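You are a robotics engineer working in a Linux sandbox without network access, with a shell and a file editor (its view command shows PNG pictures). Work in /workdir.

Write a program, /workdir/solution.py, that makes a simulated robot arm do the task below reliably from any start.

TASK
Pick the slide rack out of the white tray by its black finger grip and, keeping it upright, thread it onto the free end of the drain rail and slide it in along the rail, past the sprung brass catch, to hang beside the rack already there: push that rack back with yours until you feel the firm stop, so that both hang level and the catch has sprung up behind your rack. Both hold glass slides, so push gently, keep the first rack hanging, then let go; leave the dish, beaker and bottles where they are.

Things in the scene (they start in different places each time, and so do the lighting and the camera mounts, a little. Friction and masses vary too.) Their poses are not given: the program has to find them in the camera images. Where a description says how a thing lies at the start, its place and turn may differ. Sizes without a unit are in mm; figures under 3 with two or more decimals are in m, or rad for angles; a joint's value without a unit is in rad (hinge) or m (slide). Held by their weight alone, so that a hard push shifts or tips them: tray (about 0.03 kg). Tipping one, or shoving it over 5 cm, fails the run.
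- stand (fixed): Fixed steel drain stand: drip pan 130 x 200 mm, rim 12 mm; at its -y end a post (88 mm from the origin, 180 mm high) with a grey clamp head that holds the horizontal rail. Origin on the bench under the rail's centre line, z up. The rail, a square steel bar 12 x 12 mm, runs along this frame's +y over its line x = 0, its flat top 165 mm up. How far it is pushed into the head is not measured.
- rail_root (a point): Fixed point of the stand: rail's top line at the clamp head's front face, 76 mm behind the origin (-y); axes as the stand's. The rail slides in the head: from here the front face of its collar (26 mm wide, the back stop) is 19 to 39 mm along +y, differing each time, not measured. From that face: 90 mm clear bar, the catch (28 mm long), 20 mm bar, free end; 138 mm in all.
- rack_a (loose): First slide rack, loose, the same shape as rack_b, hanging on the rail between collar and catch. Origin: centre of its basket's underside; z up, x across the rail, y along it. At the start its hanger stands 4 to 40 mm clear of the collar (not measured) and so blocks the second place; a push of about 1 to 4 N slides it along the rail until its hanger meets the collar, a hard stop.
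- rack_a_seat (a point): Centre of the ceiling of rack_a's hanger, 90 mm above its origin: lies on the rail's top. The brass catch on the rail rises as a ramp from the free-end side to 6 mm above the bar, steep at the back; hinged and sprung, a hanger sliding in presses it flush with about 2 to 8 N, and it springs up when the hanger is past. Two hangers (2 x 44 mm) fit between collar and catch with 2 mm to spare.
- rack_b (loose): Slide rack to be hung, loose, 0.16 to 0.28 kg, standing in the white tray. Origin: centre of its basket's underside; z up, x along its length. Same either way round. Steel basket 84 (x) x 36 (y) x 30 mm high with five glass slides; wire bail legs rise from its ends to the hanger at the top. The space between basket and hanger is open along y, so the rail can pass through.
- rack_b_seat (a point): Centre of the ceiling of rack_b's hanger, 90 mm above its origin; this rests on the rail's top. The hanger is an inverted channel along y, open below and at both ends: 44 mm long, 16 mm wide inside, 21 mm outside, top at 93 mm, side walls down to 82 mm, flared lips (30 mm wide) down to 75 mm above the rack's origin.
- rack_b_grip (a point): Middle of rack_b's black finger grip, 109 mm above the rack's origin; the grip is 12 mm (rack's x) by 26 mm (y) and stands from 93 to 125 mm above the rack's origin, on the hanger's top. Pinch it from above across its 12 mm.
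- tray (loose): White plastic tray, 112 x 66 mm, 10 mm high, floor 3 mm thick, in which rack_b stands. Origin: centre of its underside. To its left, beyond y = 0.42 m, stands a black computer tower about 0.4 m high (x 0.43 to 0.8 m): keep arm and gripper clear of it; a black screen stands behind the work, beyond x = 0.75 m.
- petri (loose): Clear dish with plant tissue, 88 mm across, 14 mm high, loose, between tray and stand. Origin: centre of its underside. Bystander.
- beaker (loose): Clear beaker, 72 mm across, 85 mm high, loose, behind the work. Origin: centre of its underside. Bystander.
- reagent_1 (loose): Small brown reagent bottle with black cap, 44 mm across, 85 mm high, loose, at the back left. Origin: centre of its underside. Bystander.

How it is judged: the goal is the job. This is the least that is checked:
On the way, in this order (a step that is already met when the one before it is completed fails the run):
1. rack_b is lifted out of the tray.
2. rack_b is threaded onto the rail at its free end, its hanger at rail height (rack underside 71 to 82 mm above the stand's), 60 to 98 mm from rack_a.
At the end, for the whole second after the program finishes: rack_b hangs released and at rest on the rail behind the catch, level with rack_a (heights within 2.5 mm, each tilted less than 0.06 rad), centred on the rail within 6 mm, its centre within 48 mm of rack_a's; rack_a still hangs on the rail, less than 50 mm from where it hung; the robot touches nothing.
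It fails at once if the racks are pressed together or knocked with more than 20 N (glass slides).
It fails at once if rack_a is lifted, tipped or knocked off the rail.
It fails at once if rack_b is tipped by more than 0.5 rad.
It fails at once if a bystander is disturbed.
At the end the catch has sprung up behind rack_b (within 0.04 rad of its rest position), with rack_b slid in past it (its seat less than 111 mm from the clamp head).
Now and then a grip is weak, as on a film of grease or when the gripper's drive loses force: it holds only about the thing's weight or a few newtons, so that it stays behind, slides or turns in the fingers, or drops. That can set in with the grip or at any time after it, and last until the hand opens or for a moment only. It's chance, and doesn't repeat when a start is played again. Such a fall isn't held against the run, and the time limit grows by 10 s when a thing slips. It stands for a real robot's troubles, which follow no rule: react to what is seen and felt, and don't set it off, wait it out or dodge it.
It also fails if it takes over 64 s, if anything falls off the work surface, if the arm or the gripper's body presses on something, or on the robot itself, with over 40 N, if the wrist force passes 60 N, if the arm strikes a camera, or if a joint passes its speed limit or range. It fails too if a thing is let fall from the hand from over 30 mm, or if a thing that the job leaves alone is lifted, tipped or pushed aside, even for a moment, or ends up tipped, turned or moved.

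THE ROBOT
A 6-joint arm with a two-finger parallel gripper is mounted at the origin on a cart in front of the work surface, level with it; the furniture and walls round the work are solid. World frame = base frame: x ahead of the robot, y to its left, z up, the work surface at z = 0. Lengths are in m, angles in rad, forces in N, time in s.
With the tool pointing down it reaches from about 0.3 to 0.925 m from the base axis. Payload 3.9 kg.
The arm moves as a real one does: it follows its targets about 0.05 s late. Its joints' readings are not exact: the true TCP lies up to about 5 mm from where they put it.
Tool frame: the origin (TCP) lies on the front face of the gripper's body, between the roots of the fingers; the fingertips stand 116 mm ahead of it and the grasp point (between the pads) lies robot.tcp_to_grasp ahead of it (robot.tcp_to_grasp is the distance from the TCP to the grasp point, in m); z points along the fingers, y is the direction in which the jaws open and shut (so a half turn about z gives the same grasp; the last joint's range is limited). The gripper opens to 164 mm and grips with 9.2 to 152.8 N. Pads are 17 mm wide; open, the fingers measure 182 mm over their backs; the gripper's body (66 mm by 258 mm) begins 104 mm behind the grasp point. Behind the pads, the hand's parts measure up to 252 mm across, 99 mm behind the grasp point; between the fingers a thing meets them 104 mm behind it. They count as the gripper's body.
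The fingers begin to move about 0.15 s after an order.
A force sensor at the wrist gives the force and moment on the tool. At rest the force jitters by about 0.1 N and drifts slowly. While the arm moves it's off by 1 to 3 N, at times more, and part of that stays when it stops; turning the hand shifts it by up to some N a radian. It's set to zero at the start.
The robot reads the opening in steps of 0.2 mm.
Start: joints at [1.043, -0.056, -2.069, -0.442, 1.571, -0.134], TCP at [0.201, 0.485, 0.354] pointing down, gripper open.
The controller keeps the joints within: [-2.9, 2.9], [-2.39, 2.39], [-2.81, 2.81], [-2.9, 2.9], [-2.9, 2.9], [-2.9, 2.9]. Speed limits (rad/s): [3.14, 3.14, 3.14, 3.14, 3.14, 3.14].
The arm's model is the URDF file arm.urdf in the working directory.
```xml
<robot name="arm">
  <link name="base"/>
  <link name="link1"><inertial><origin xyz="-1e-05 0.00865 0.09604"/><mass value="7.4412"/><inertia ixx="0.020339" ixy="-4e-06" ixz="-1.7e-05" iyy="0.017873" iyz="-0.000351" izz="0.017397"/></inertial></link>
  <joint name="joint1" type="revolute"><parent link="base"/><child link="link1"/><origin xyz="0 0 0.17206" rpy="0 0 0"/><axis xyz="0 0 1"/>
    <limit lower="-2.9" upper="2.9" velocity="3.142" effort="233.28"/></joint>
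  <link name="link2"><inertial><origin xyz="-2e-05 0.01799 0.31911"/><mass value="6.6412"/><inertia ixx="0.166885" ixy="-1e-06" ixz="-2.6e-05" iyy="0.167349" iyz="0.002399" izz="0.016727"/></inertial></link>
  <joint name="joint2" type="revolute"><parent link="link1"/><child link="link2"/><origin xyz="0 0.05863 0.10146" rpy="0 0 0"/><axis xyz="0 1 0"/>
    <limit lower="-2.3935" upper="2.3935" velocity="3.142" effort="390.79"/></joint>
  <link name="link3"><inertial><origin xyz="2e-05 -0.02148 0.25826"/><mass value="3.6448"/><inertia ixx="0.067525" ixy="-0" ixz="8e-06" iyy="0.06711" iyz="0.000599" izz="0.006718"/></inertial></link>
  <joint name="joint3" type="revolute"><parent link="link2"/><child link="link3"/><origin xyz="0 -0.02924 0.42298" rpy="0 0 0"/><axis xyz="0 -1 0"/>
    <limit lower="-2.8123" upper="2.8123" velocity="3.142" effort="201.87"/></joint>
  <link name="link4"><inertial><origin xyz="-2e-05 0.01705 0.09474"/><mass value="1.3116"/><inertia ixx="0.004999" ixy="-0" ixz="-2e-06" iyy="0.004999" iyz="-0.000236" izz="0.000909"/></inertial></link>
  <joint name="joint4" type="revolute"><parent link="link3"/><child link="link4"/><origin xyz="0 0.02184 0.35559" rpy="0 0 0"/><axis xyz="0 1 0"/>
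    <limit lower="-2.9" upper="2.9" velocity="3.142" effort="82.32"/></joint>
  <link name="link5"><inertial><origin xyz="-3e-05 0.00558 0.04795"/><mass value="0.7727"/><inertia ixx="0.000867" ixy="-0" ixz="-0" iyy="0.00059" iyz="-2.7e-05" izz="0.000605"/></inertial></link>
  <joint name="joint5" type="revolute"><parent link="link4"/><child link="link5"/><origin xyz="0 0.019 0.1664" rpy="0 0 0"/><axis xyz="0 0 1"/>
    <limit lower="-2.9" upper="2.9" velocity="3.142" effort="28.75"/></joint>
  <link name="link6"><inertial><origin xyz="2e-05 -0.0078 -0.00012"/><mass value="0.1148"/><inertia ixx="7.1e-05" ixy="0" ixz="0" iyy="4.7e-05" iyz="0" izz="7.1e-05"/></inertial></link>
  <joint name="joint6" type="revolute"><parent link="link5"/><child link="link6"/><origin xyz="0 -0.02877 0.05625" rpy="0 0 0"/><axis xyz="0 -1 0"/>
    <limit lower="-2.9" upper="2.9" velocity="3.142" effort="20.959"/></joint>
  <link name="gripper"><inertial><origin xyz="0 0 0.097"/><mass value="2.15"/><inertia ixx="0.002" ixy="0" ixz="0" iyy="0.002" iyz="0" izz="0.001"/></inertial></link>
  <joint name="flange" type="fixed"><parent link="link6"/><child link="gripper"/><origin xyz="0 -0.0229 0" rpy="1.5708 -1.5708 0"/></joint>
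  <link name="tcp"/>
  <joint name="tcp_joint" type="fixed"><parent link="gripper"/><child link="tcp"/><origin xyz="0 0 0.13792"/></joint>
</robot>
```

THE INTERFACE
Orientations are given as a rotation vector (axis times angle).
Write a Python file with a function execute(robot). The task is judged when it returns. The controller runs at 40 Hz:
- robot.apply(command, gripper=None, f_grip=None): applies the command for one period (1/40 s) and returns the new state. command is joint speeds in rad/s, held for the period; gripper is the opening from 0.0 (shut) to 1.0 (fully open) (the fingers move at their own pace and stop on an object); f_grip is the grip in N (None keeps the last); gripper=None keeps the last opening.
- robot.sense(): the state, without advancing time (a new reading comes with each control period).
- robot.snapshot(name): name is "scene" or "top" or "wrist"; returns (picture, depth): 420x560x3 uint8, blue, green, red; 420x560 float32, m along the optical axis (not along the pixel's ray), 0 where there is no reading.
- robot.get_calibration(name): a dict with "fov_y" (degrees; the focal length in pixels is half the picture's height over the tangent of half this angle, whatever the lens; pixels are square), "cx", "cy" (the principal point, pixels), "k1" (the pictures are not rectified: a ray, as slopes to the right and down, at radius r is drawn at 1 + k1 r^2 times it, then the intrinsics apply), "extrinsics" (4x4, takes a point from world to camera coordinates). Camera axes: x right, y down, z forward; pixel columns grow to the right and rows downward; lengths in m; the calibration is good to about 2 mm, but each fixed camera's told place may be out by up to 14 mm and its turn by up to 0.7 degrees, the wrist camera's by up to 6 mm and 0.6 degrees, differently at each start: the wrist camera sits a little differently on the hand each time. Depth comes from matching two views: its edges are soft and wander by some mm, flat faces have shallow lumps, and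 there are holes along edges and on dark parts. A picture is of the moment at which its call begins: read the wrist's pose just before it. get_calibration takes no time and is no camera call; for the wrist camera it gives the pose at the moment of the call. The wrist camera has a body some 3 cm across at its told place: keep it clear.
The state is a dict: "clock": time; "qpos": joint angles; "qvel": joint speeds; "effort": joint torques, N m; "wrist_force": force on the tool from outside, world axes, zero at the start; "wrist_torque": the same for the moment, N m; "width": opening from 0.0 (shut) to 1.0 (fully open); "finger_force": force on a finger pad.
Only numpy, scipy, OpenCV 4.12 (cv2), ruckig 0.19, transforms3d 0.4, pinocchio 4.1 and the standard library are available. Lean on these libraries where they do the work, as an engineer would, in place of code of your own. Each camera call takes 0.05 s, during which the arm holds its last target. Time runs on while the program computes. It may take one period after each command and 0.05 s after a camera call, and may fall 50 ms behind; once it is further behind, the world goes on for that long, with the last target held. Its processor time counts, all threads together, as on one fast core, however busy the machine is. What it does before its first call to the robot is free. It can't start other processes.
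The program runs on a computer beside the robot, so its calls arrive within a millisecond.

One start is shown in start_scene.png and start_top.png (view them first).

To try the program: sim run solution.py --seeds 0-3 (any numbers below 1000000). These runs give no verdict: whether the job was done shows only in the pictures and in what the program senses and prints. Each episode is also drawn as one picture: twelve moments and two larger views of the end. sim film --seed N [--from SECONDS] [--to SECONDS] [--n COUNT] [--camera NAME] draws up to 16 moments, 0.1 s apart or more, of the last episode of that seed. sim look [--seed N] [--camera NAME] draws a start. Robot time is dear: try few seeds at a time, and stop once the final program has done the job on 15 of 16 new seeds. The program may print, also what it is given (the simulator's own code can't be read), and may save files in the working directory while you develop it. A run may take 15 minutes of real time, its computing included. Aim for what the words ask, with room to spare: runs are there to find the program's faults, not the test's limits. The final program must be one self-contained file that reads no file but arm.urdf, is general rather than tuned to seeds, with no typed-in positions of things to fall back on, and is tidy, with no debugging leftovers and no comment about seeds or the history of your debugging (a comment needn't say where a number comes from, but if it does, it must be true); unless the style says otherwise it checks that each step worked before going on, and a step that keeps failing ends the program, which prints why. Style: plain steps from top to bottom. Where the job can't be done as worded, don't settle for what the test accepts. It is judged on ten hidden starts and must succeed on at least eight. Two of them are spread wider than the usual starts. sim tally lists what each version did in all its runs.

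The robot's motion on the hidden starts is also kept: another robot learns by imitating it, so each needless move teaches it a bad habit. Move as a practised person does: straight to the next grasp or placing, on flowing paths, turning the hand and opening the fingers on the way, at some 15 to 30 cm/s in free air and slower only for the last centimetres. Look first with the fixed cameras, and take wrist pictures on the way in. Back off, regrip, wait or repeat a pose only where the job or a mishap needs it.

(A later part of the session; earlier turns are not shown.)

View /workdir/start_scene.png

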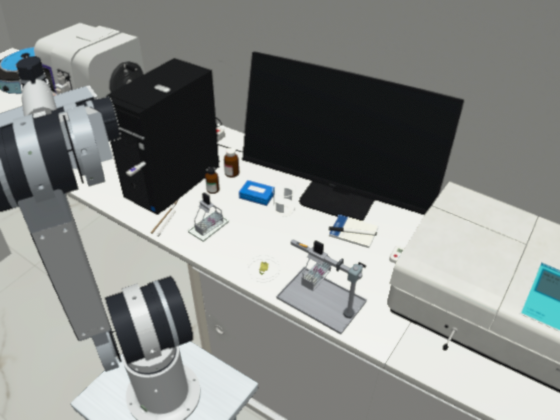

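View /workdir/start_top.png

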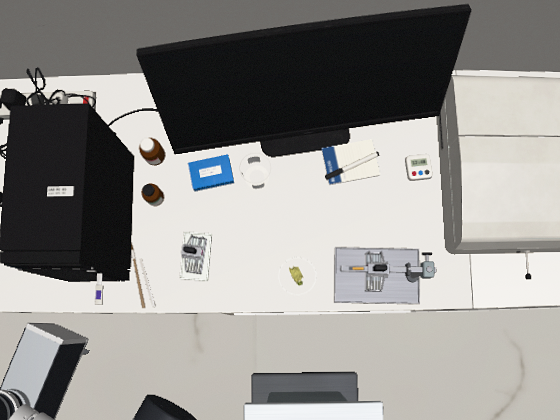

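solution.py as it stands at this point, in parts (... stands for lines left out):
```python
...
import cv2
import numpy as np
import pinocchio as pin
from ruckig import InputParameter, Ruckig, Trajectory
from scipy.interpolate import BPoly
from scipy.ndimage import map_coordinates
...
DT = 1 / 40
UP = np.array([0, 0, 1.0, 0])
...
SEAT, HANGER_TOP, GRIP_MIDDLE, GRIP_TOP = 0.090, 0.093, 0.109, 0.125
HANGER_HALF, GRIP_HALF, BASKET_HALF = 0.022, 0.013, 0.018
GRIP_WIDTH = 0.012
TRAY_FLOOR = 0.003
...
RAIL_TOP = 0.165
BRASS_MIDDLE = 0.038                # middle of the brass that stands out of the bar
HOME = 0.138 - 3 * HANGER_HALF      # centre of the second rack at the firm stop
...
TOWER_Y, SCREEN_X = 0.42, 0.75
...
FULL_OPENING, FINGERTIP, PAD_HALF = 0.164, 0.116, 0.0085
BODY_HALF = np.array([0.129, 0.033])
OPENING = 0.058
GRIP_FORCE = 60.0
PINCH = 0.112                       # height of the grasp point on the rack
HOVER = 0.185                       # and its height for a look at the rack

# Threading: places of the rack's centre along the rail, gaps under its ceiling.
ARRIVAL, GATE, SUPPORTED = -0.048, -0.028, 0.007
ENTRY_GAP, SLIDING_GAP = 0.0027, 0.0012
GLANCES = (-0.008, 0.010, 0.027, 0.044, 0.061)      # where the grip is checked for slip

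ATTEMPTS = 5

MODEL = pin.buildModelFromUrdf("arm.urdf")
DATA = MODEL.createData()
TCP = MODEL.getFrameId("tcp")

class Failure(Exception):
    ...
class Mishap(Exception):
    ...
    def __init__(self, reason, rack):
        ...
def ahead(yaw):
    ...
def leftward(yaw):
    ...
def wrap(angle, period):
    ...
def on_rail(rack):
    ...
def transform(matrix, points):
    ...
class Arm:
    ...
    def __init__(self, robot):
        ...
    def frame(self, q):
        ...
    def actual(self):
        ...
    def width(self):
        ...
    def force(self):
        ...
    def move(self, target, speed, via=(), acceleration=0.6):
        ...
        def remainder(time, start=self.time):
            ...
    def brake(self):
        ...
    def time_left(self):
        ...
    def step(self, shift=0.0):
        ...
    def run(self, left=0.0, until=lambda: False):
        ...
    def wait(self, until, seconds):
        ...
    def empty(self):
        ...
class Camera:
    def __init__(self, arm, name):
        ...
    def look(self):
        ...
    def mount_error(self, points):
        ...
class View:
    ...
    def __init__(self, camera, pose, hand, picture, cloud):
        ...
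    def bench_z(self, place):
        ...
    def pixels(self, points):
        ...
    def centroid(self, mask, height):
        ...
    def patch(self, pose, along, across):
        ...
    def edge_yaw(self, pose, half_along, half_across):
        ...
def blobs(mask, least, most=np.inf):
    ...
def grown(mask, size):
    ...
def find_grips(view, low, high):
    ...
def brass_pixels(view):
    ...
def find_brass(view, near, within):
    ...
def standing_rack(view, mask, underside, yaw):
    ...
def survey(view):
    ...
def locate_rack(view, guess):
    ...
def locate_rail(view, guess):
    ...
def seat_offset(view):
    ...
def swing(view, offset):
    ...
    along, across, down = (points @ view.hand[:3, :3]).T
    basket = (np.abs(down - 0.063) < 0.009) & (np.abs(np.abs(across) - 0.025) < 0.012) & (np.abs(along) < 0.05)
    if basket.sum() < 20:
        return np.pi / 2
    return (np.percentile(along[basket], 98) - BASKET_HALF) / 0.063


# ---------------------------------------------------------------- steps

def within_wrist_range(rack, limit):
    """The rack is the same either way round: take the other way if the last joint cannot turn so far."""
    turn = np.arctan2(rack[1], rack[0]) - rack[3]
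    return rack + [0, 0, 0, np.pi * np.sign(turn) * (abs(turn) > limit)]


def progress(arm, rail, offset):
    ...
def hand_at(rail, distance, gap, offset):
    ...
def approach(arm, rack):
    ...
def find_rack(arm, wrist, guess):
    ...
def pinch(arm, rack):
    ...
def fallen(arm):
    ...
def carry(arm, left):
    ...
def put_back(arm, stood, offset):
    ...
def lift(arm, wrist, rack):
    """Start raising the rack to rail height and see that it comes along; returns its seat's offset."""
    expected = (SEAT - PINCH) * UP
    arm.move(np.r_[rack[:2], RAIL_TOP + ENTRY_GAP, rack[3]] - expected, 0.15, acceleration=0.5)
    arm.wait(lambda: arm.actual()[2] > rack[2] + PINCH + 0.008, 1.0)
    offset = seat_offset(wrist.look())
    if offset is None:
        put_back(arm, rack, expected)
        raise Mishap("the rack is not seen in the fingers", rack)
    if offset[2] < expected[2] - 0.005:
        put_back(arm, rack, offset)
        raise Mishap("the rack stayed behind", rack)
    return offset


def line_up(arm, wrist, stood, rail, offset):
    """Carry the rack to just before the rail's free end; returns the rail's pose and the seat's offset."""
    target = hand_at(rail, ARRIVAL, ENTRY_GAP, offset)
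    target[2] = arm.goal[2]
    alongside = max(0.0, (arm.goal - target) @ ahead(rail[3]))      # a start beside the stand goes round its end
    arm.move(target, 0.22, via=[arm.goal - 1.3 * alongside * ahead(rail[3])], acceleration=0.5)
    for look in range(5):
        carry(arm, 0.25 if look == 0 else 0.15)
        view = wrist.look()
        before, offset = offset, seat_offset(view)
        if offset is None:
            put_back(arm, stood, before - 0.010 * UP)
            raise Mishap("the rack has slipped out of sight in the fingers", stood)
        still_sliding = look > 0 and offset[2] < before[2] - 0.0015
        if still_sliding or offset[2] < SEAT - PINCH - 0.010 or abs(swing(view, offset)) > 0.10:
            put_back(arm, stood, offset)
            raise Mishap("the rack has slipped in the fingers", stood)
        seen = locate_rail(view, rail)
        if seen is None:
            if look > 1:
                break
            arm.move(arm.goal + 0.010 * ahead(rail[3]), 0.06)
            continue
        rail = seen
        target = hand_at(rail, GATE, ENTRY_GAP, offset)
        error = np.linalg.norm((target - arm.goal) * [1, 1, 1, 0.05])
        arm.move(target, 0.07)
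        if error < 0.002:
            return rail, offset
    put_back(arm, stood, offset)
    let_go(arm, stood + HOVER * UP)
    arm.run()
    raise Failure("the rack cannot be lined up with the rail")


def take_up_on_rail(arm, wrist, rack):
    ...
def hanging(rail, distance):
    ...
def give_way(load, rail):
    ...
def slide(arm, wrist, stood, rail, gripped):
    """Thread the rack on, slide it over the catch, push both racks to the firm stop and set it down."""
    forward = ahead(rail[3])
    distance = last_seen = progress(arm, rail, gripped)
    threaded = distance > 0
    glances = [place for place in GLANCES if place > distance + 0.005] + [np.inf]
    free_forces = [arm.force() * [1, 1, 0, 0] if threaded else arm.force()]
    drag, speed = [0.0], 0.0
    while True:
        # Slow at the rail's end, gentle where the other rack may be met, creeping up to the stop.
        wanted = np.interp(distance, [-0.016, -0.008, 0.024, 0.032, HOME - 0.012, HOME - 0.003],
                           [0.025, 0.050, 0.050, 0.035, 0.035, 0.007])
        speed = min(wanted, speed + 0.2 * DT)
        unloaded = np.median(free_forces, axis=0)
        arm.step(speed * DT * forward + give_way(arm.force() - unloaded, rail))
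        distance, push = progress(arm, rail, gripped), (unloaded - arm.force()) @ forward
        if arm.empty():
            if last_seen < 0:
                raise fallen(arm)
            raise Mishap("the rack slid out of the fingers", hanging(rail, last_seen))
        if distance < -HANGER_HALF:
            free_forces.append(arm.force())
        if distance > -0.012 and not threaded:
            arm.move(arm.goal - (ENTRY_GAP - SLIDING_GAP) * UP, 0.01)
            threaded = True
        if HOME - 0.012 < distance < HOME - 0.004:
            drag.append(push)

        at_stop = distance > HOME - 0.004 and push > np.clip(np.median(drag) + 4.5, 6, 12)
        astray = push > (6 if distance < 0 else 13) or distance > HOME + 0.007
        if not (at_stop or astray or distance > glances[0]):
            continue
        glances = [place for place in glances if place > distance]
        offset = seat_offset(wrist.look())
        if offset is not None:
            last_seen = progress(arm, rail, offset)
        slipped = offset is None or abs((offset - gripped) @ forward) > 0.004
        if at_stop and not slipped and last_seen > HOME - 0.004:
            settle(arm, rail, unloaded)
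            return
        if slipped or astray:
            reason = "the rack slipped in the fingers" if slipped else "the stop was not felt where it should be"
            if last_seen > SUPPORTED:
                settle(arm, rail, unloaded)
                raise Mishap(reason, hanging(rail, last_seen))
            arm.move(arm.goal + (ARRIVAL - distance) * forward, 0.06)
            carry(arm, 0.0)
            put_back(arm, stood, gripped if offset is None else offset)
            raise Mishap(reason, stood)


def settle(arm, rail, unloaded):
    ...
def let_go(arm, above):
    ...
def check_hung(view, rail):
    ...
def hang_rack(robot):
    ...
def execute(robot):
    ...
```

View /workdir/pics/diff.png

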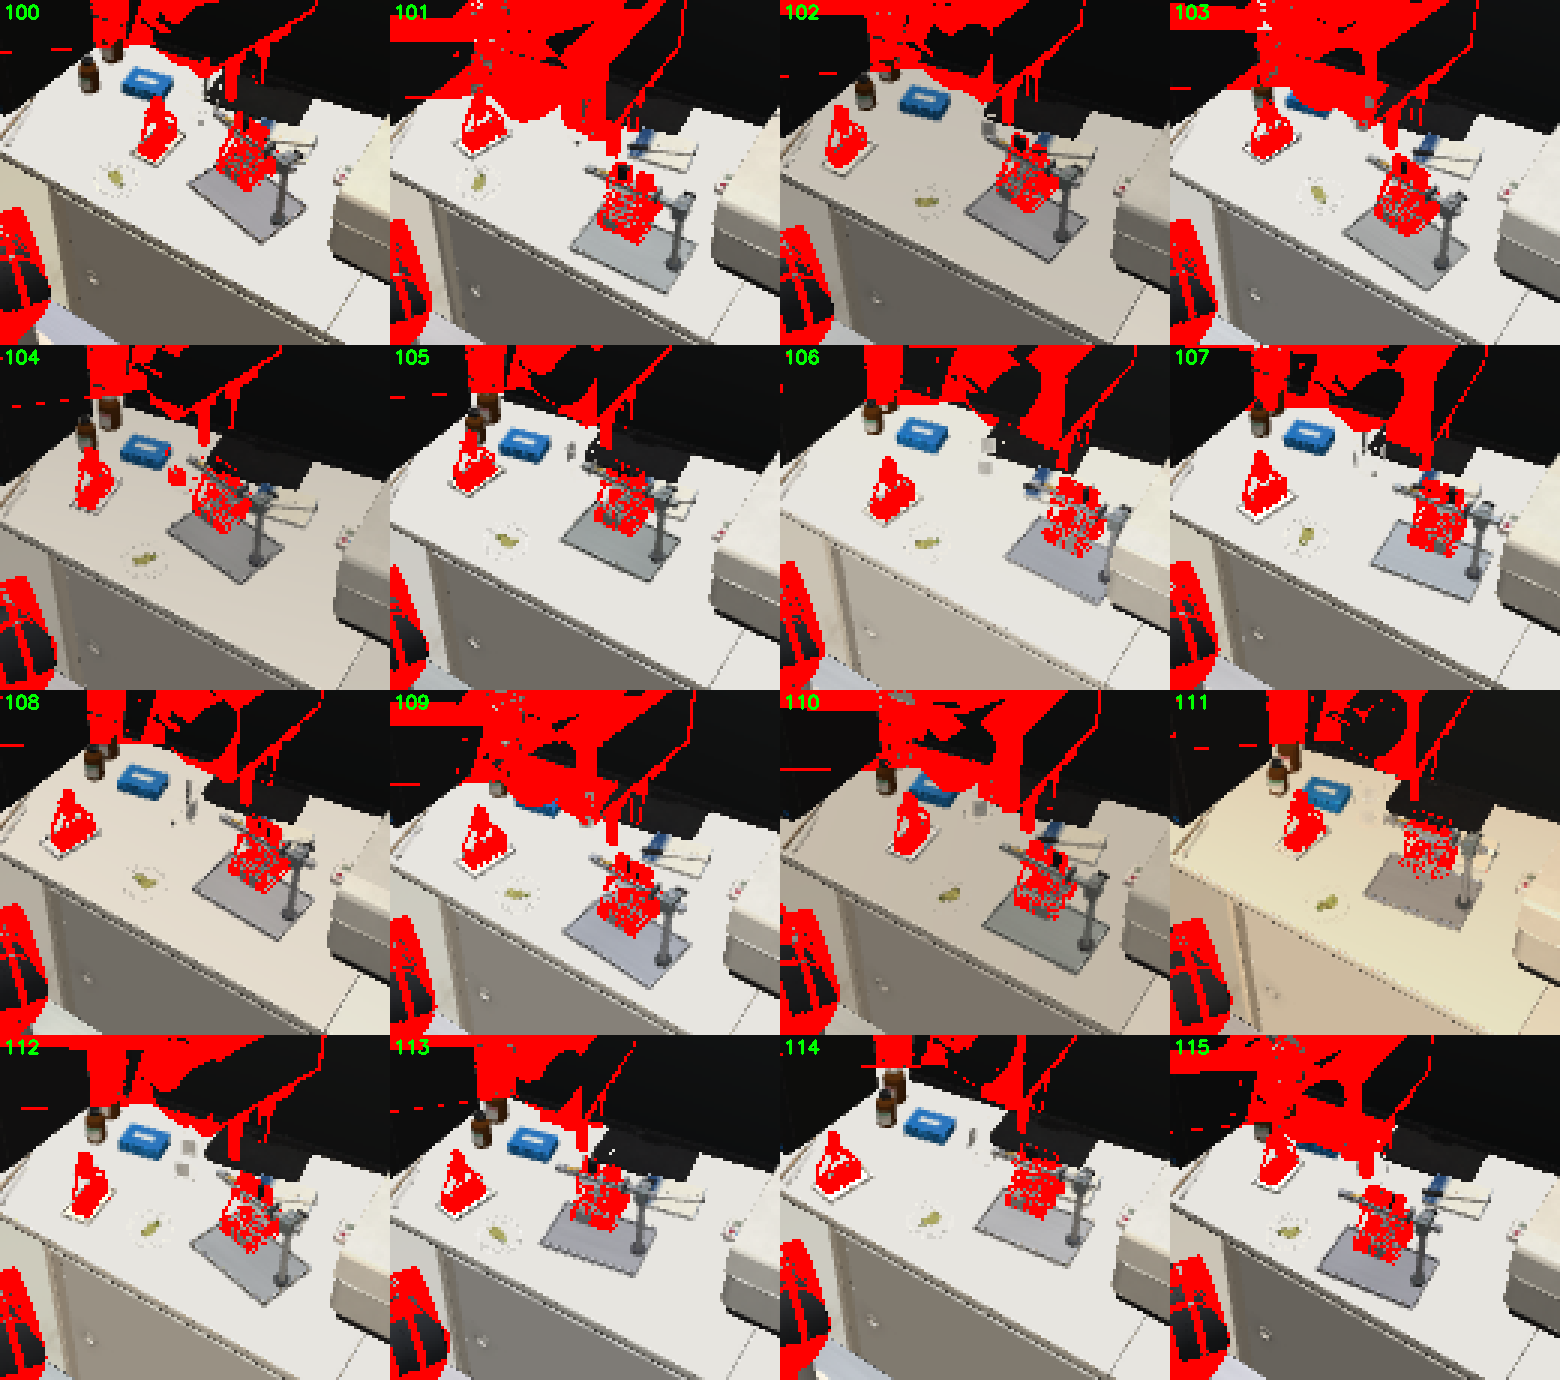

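```bash
cd /workdir; sim film --seed 104 --from 4.6 --to 7.6 --n 16 --camera wrist; sim film --seed 104 --from 4.6 --to 7.6 --n 16 --camera scene; sim look --seed 104 --camera top; ls -t pics | head -4; ls pics/*_104*
```

```text
picture: /workdir/pics/part_3_104.png
picture: /workdir/pics/part_4_104.png
picture: /workdir/pics/look_1.png
look_1.png
part_4_104.png
part_3_104.png
diff.png
pics/film_38_104.png
pics/part_3_104.png
pics/part_4_104.png
```

View /workdir/pics/part_3_104.png

View /workdir/pics/look_1.png

View /workdir/pics/film_38_104.png

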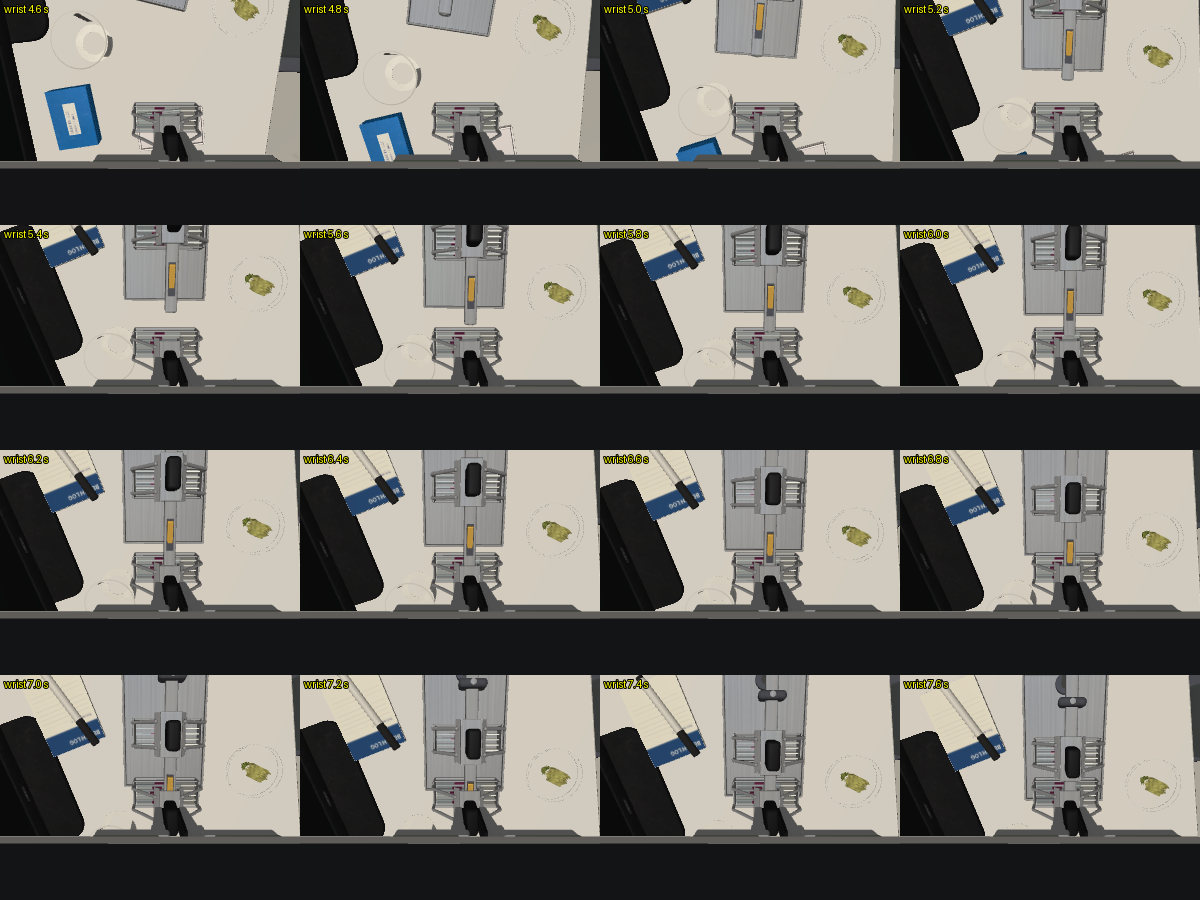

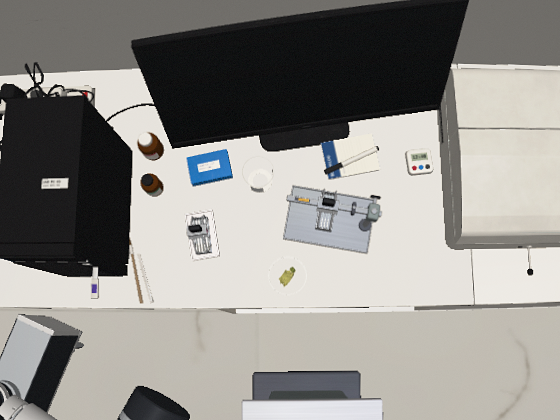

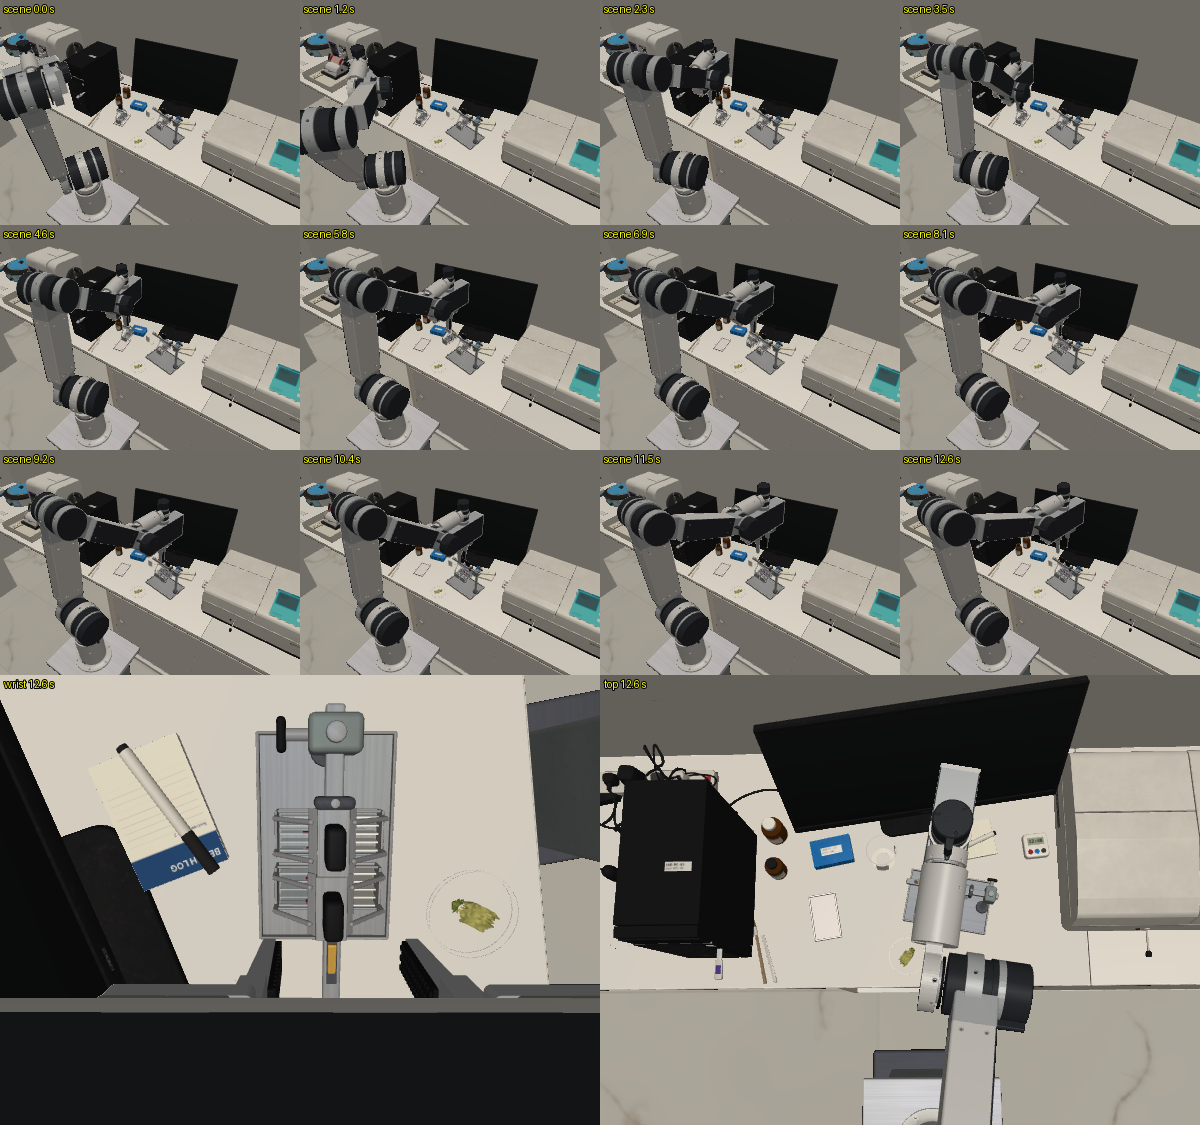

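```bash
cd /workdir; python3 - <<'E'
s=open('solution.py').read()
def rep(a,b):
    global s
    assert s.count(a)==1,a
    s=s.replace(a,b)
rep("ENTRY_GAP, SLIDING_GAP = 0.0027, 0.0012\n","ENTRY_GAP, SLIDING_GAP = 0.0027, 0.0012\nCARRYING_GAP = 0.020                # puts the basket 10 mm above the beaker and the bottle\n")
rep('''

# ---------------------------------------------------------------- steps''','''

def entry_crowded(view, rail):
    """Whether something tall, such as the beaker, stands close beside the way onto the rail."""
    own = grown(view.height > 0.092, 15)
    points = view.points[(view.height > 0.025) & ~own] - rail[:3]
    along, across = points @ ahead(rail[3])[:3], np.abs(points @ leftward(rail[3])[:3])
    return np.sum((np.abs(along + 0.05) < 0.05) & (np.abs(across - 0.065) < 0.03)) > 10


# ---------------------------------------------------------------- steps''')
rep('''Start raising the rack to rail height and see''','''Raise the rack towards carrying height and see''')
rep("RAIL_TOP + ENTRY_GAP, rack[3]] - expected, 0.15,","RAIL_TOP + CARRYING_GAP, rack[3]] - expected, 0.18,")
rep('''        raise Mishap("the rack stayed behind", rack)
''','''        raise Mishap("the rack stayed behind", rack)
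    carry(arm, 0.55)
''')
rep("target = hand_at(rail, ARRIVAL, ENTRY_GAP, offset)\n    target[2] = arm.goal[2]\n","target = hand_at(rail, ARRIVAL, CARRYING_GAP, offset)\n")
rep('''    for look in range(5):
''','''    gap = None
    for look in range(5):
''')
rep('''        target = hand_at(rail, GATE, ENTRY_GAP, offset)
''','''        if gap is None:
            gap = CARRYING_GAP if entry_crowded(view, rail) else ENTRY_GAP
        target = hand_at(rail, GATE, gap, offset)
''')
rep("arm.move(target, 0.07)","arm.move(target, 0.08)")
rep('''    drag, speed = [0.0], 0.0
''','''    drop = 0.0 if threaded else (arm.goal + gripped - rail)[2] - SLIDING_GAP
    drag, speed, dropped = [0.0], 0.0, 0.0
''')
rep("wanted = np.interp(distance, [-0.016, -0.008, 0.024, 0.032,","wanted = np.interp(distance, [-0.016, -0.008, 0.024, 0.032,")
rep('''        speed = min(wanted, speed + 0.2 * DT)
        unloaded = np.median(free_forces, axis=0)
        arm.step(speed * DT * forward + give_way(arm.force() - unloaded, rail))
''','''        speed = min(wanted, speed + 0.2 * DT, 0.025 if drop - dropped > 0.003 else np.inf)
        # The hanger comes down to sliding height on the bare end of the bar, before the catch.
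        phase = np.interp((arm.goal + gripped - rail) @ forward, [-0.015, 0.005], [0, np.pi])
        sink = drop * (1 - np.cos(phase)) / 2 - dropped
        dropped += sink
        unloaded = np.median(free_forces, axis=0)
        arm.step(speed * DT * forward - sink * UP + give_way(arm.force() - unloaded, rail))
''')
rep('''        if distance > -0.012 and not threaded:
            arm.move(arm.goal - (ENTRY_GAP - SLIDING_GAP) * UP, 0.01)
            threaded = True
''','')
rep('''            arm.move(arm.goal + (ARRIVAL - distance) * forward, 0.06)
''','''            arm.move(hand_at(rail, ARRIVAL, CARRYING_GAP, gripped), 0.06)
''')
open('solution.py','w').write(s)
E
mkdir -p dev; cat > dev/dbg.py <<'E'
import numpy as np, pickle, time, traceback
NS={'__name__':'sol'}
src=open('solution.py').read()
src=src.replace("    return np.sum((np.abs(along + 0.05)","    print('crowd',np.sum((np.abs(along + 0.05) < 0.05) & (np.abs(across - 0.065) < 0.03)),'rail',rail.round(3));SAVE.append((view.picture,view.height,own))\n    return np.sum((np.abs(along + 0.05)")
NS['SAVE']=[]
exec(compile(src,'solution.py','exec'),NS)
class Spy:
    def __init__(s,r): s.r=r;s.tcp_to_grasp=r.tcp_to_grasp;s.log=[]
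    def __getattr__(s,n): return getattr(s.r,n)
    def apply(s,c,gripper=None,f_grip=None):
        st=s.r.apply(c,gripper=gripper,f_grip=f_grip);s.log.append(st);return st
def execute(robot):
    s=Spy(robot);NS['execute'](s)
    f='dev/r_%d.pkl'%(time.time_ns()//1000%10**11);print(f);pickle.dump((NS['SAVE'],s.log),open(f,'wb'))
E
sim run dev/dbg.py --seeds 104,100,113 | grep -v drawn
cat > dev/p.py <<'E'
import sys;sys.path.insert(0,'.')
from solution import *
import glob,pickle
rows=[]
for f in sorted(glob.glob('dev/r_*')):
    S,log=pickle.load(open(f,'rb'));im,H,own=S[0]
    h=cv2.applyColorMap(np.clip(np.nan_to_num(H)/.12*255,0,255).astype(np.uint8),cv2.COLORMAP_TURBO);h[own]//=3
    t=np.array([l['clock'] for l in log]);P=[]
    for l in log: pin.framesForwardKinematics(MODEL,DATA,l['qpos']);P.append(DATA.oMf[TCP].translation.copy())
    P=np.array(P);F=np.array([l['wrist_force'] for l in log]);V=np.linalg.norm(np.gradient(P,t,axis=0),axis=1)
    g=np.full((300,1000,3),255,np.uint8);cv2.line(g,(0,160),(1000,160),(0,0,0))
    for v,c in((F[:,0],(0,160,0)),(F[:,1],(0,0,255)),(F[:,2],(255,0,0)),(V*30,(0,0,0)),((P[:,2]-.29)*150,(0,160,255))): cv2.polylines(g,[np.c_[t*80,160-v*12].astype(np.int32)],0,c,1,16)
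    cv2.putText(g,f,(5,290),0,.5,(0,0,0));rows.append(np.hstack([im[:300,80:480],h[:300,80:480],g]))
cv2.imwrite('dev/a.png',np.vstack(rows))
E
python3 dev/p.py
cat > dev/d.py <<'E'
import cv2,glob,numpy as np,sys,os
U=[]
for s in sys.argv[1:]:
    im=cv2.imread(max(glob.glob(f'pics/film_*_{s}.png'),key=os.path.getmtime))
    a=im[70:185,90:220];fr=[im[70+225*r:185+225*r,90+300*c:220+300*c] for r,c in((2,1),(2,3))]
    d=np.min([cv2.absdiff(a,b).max(2) for b in fr],0);o=a.copy();o[d>20]=(0,0,255)
    o=cv2.resize(o,None,fx=3,fy=3,interpolation=0);cv2.putText(o,str(s),(3,18),0,.6,(0,255,0),2);U.append(o)
while len(U)%4:U.append(U[0]*0)
cv2.imwrite('dev/b.png',np.vstack([np.hstack(U[i:i+4]) for i in range(0,len(U),4)]))
E
python3 dev/d.py 104 100 113
```

View /workdir/dev/a.png

View /workdir/dev/b.png

```text
seed 104: ran (16.75 s, 0.1 s of it while the program computed)
  peaks (forces smoothed over 0.04 s; joint_speed as a share of its limit): {'wrist_N': 6.89, 'joint_speed': 0.52}
  printed:
    Mishap: the rack stayed behind.
    crowd 122 rail [ 0.58   0.05   0.163 -1.75 ]
    The rack hangs behind the catch.
    dev/r_19414788687.pkl
seed 100: ran (12.86 s, 0.16 s of it while the program computed)
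  peaks (forces smoothed over 0.04 s; joint_speed as a share of its limit): {'wrist_N': 7.16, 'joint_speed': 0.57}
  printed:
    crowd 0 rail [ 0.56  -0.025  0.163 -1.798]
    The rack hangs behind the catch.
    dev/r_19412894067.pkl
seed 113: ran (12.57 s)
  peaks (forces smoothed over 0.04 s; joint_speed as a share of its limit): {'wrist_N': 6.44, 'joint_speed': 0.55}
  printed:
    crowd 0 rail [ 0.518  0.056  0.16  -1.412]
    The rack hangs behind the catch.
    dev/r_19404736563.pkl
3 run
```

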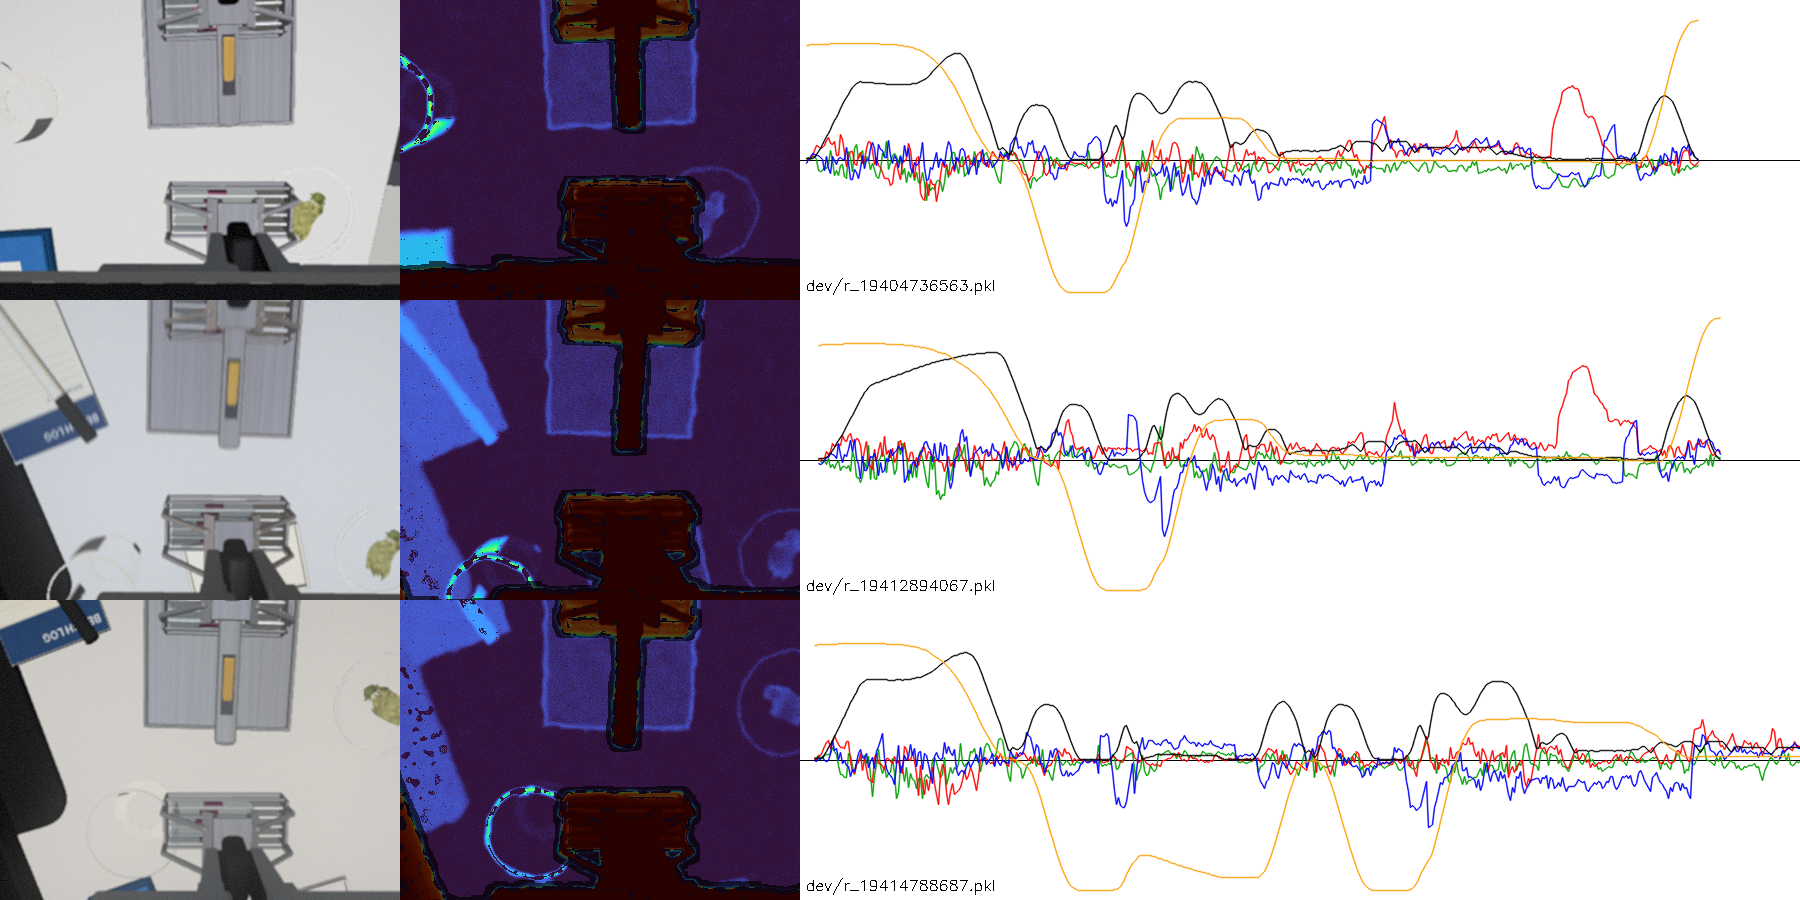

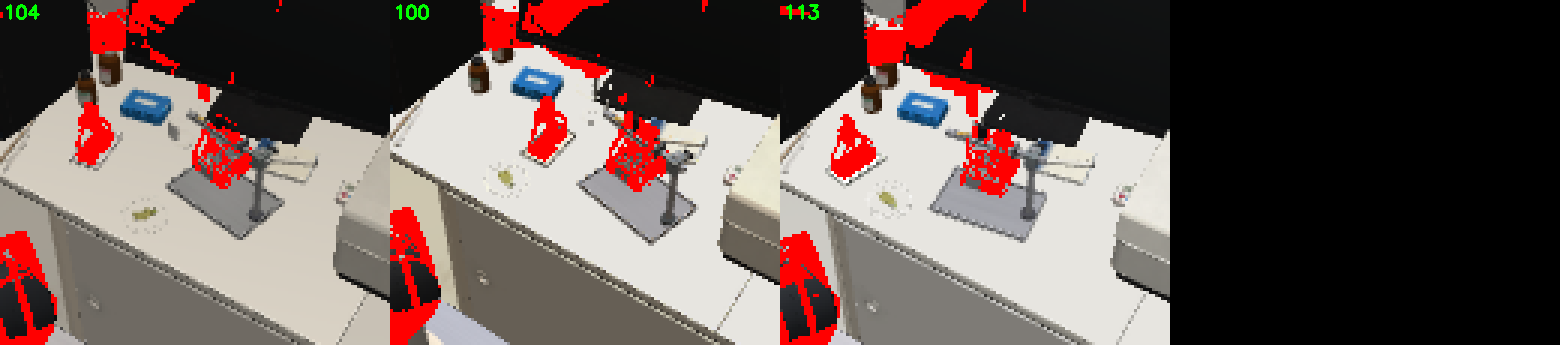

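```bash
cd /workdir; sim run solution.py --seeds 200-207 | grep -v "drawn\|printed"; python3 dev/d.py $(seq 200 207)
```

View /workdir/dev/b.png

```text
seed 200: ran (13.27 s, 0.2 s of it while the program computed)
  peaks (forces smoothed over 0.04 s; joint_speed as a share of its limit): {'wrist_N': 7.48, 'joint_speed': 0.48}
    The rack hangs behind the catch.
seed 201: ran (13.18 s, 0.26 s of it while the program computed)
  peaks (forces smoothed over 0.04 s; joint_speed as a share of its limit): {'wrist_N': 7.69, 'joint_speed': 0.59}
    The rack hangs behind the catch.
seed 202: ran (13.07 s, 0.38 s of it while the program computed)
  peaks (forces smoothed over 0.04 s; joint_speed as a share of its limit): {'wrist_N': 7.32, 'joint_speed': 0.57}
    The rack hangs behind the catch.
seed 203: ran (13.24 s, 0.24 s of it while the program computed)
  peaks (forces smoothed over 0.04 s; joint_speed as a share of its limit): {'wrist_N': 6.99, 'joint_speed': 0.52}
    The rack hangs behind the catch.
seed 204: ran (20.67 s)
  peaks (forces smoothed over 0.04 s; joint_speed as a share of its limit): {'wrist_N': 6.82, 'joint_speed': 0.55}
    Mishap: the rack stayed behind.
    Mishap: the rack slipped in the fingers.
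    The rack hangs behind the catch.
seed 205: ran (12.77 s, 0.05 s of it while the program computed)
  peaks (forces smoothed over 0.04 s; joint_speed as a share of its limit): {'wrist_N': 6.76, 'joint_speed': 0.54}
    The rack hangs behind the catch.
seed 206: ran (12.87 s, 0.07 s of it while the program computed)
  peaks (forces smoothed over 0.04 s; joint_speed as a share of its limit): {'wrist_N': 6.97, 'joint_speed': 0.55}
    The rack hangs behind the catch.
seed 207: ran (13.12 s, 0.17 s of it while the program computed)
  peaks (forces smoothed over 0.04 s; joint_speed as a share of its limit): {'wrist_N': 6.74, 'joint_speed': 0.55}
    The rack hangs behind the catch.
8 run
```

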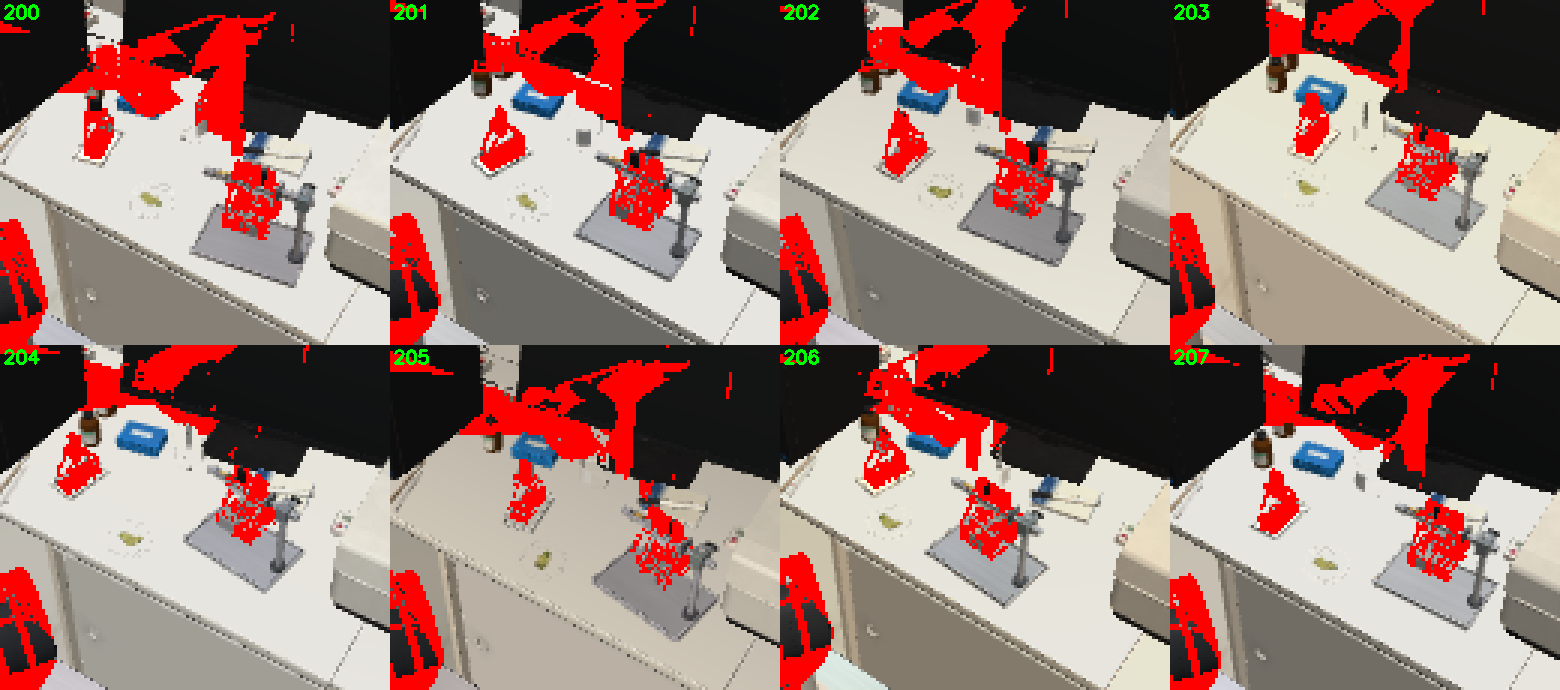

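```bash
cd /workdir; sim run solution.py --seeds 208-215 | grep -v "drawn\|printed"; python3 dev/d.py $(seq 208 215); python3 - <<'E'
import cv2,glob,numpy as np
T=[]
for s in range(200,216):
    im=cv2.imread(sorted(glob.glob(f'pics/film_*_{s}.png'))[-1])
    a=cv2.resize(im[695:1005,220:440],None,fx=1.1,fy=1.1);cv2.putText(a,str(s),(3,15),0,.55,(0,0,255),2);T.append(a)
cv2.imwrite('dev/a.png',np.vstack([np.hstack(T[:8]),np.hstack(T[8:])]))
E
sim tally | tail -2; awk 'length>120{print NR}' solution.py
```

View /workdir/dev/b.png

View /workdir/dev/a.png

```text
seed 208: ran (13.24 s, 0.07 s of it while the program computed)
  peaks (forces smoothed over 0.04 s; joint_speed as a share of its limit): {'wrist_N': 6.8, 'joint_speed': 0.53}
    The rack hangs behind the catch.
seed 209: ran (12.98 s, 0.13 s of it while the program computed)
  peaks (forces smoothed over 0.04 s; joint_speed as a share of its limit): {'wrist_N': 6.63, 'joint_speed': 0.58}
    The rack hangs behind the catch.
seed 210: ran (13.03 s, 0.33 s of it while the program computed)
  peaks (forces smoothed over 0.04 s; joint_speed as a share of its limit): {'wrist_N': 7.57, 'joint_speed': 0.54}
    The rack hangs behind the catch.
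seed 211: ran (12.95 s, 0.15 s of it while the program computed)
  peaks (forces smoothed over 0.04 s; joint_speed as a share of its limit): {'wrist_N': 6.72, 'joint_speed': 0.53}
    The rack hangs behind the catch.
seed 212: ran (12.8 s)
  peaks (forces smoothed over 0.04 s; joint_speed as a share of its limit): {'wrist_N': 6.94, 'joint_speed': 0.53}
    The rack hangs behind the catch.
seed 213: ran (13.05 s)
  peaks (forces smoothed over 0.04 s; joint_speed as a share of its limit): {'wrist_N': 6.7, 'joint_speed': 0.53}
    The rack hangs behind the catch.
seed 214: ran (12.98 s, 0.06 s of it while the program computed)
  peaks (forces smoothed over 0.04 s; joint_speed as a share of its limit): {'wrist_N': 7.17, 'joint_speed': 0.55}
    The rack hangs behind the catch.
seed 215: ran (13.06 s, 0.11 s of it while the program computed)
  peaks (forces smoothed over 0.04 s; joint_speed as a share of its limit): {'wrist_N': 6.55, 'joint_speed': 0.58}
    The rack hangs behind the catch.
8 run
version 12, dev/dbg.py: 3 runs, on seeds 100,104,113; peak wrist force 7 N, highest fall 0 mm, largest shift of a thing to be left alone 40 mm
version 13, solution.py as it stands: 16 runs, on seeds 200-215; peak wrist force 8 N, highest fall 0 mm, largest shift of a thing to be left alone 39 mm
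```

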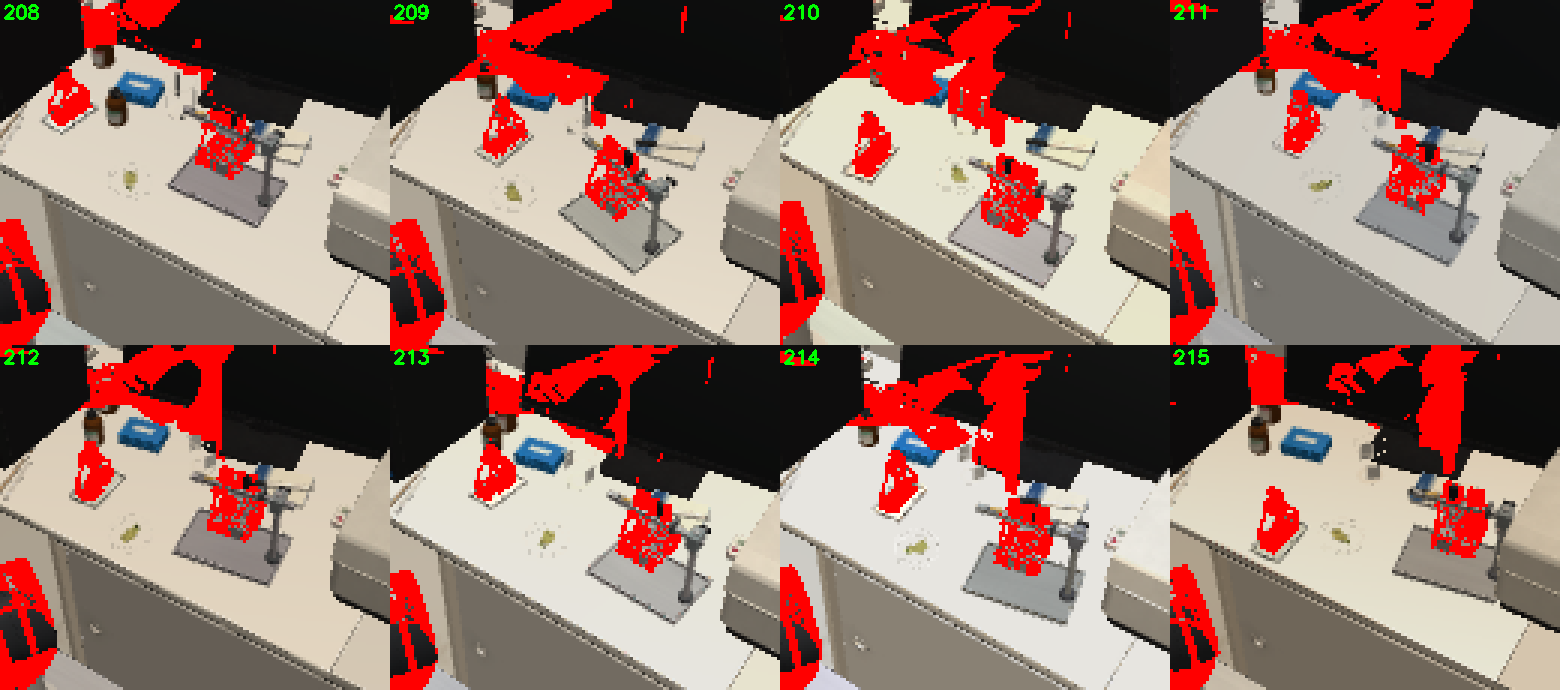

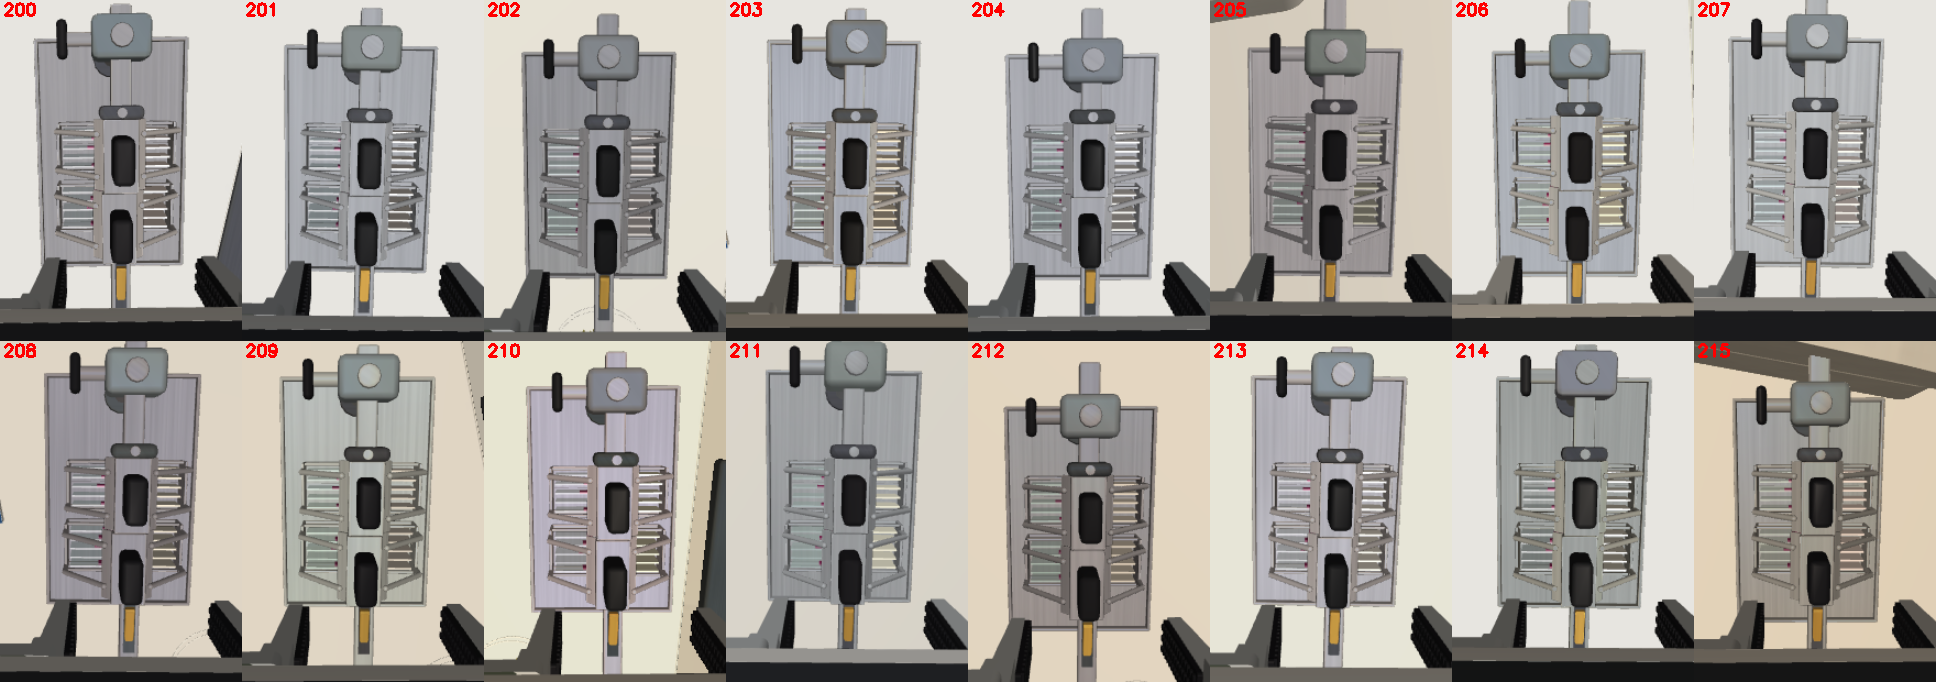

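```bash
cd /workdir; rm -rf dev __pycache__; python3 -B -c "import solution; print('ok')"; ls
```

```text
ok
arm.urdf
pics
solution.py
start_scene.png
start_top.png
```

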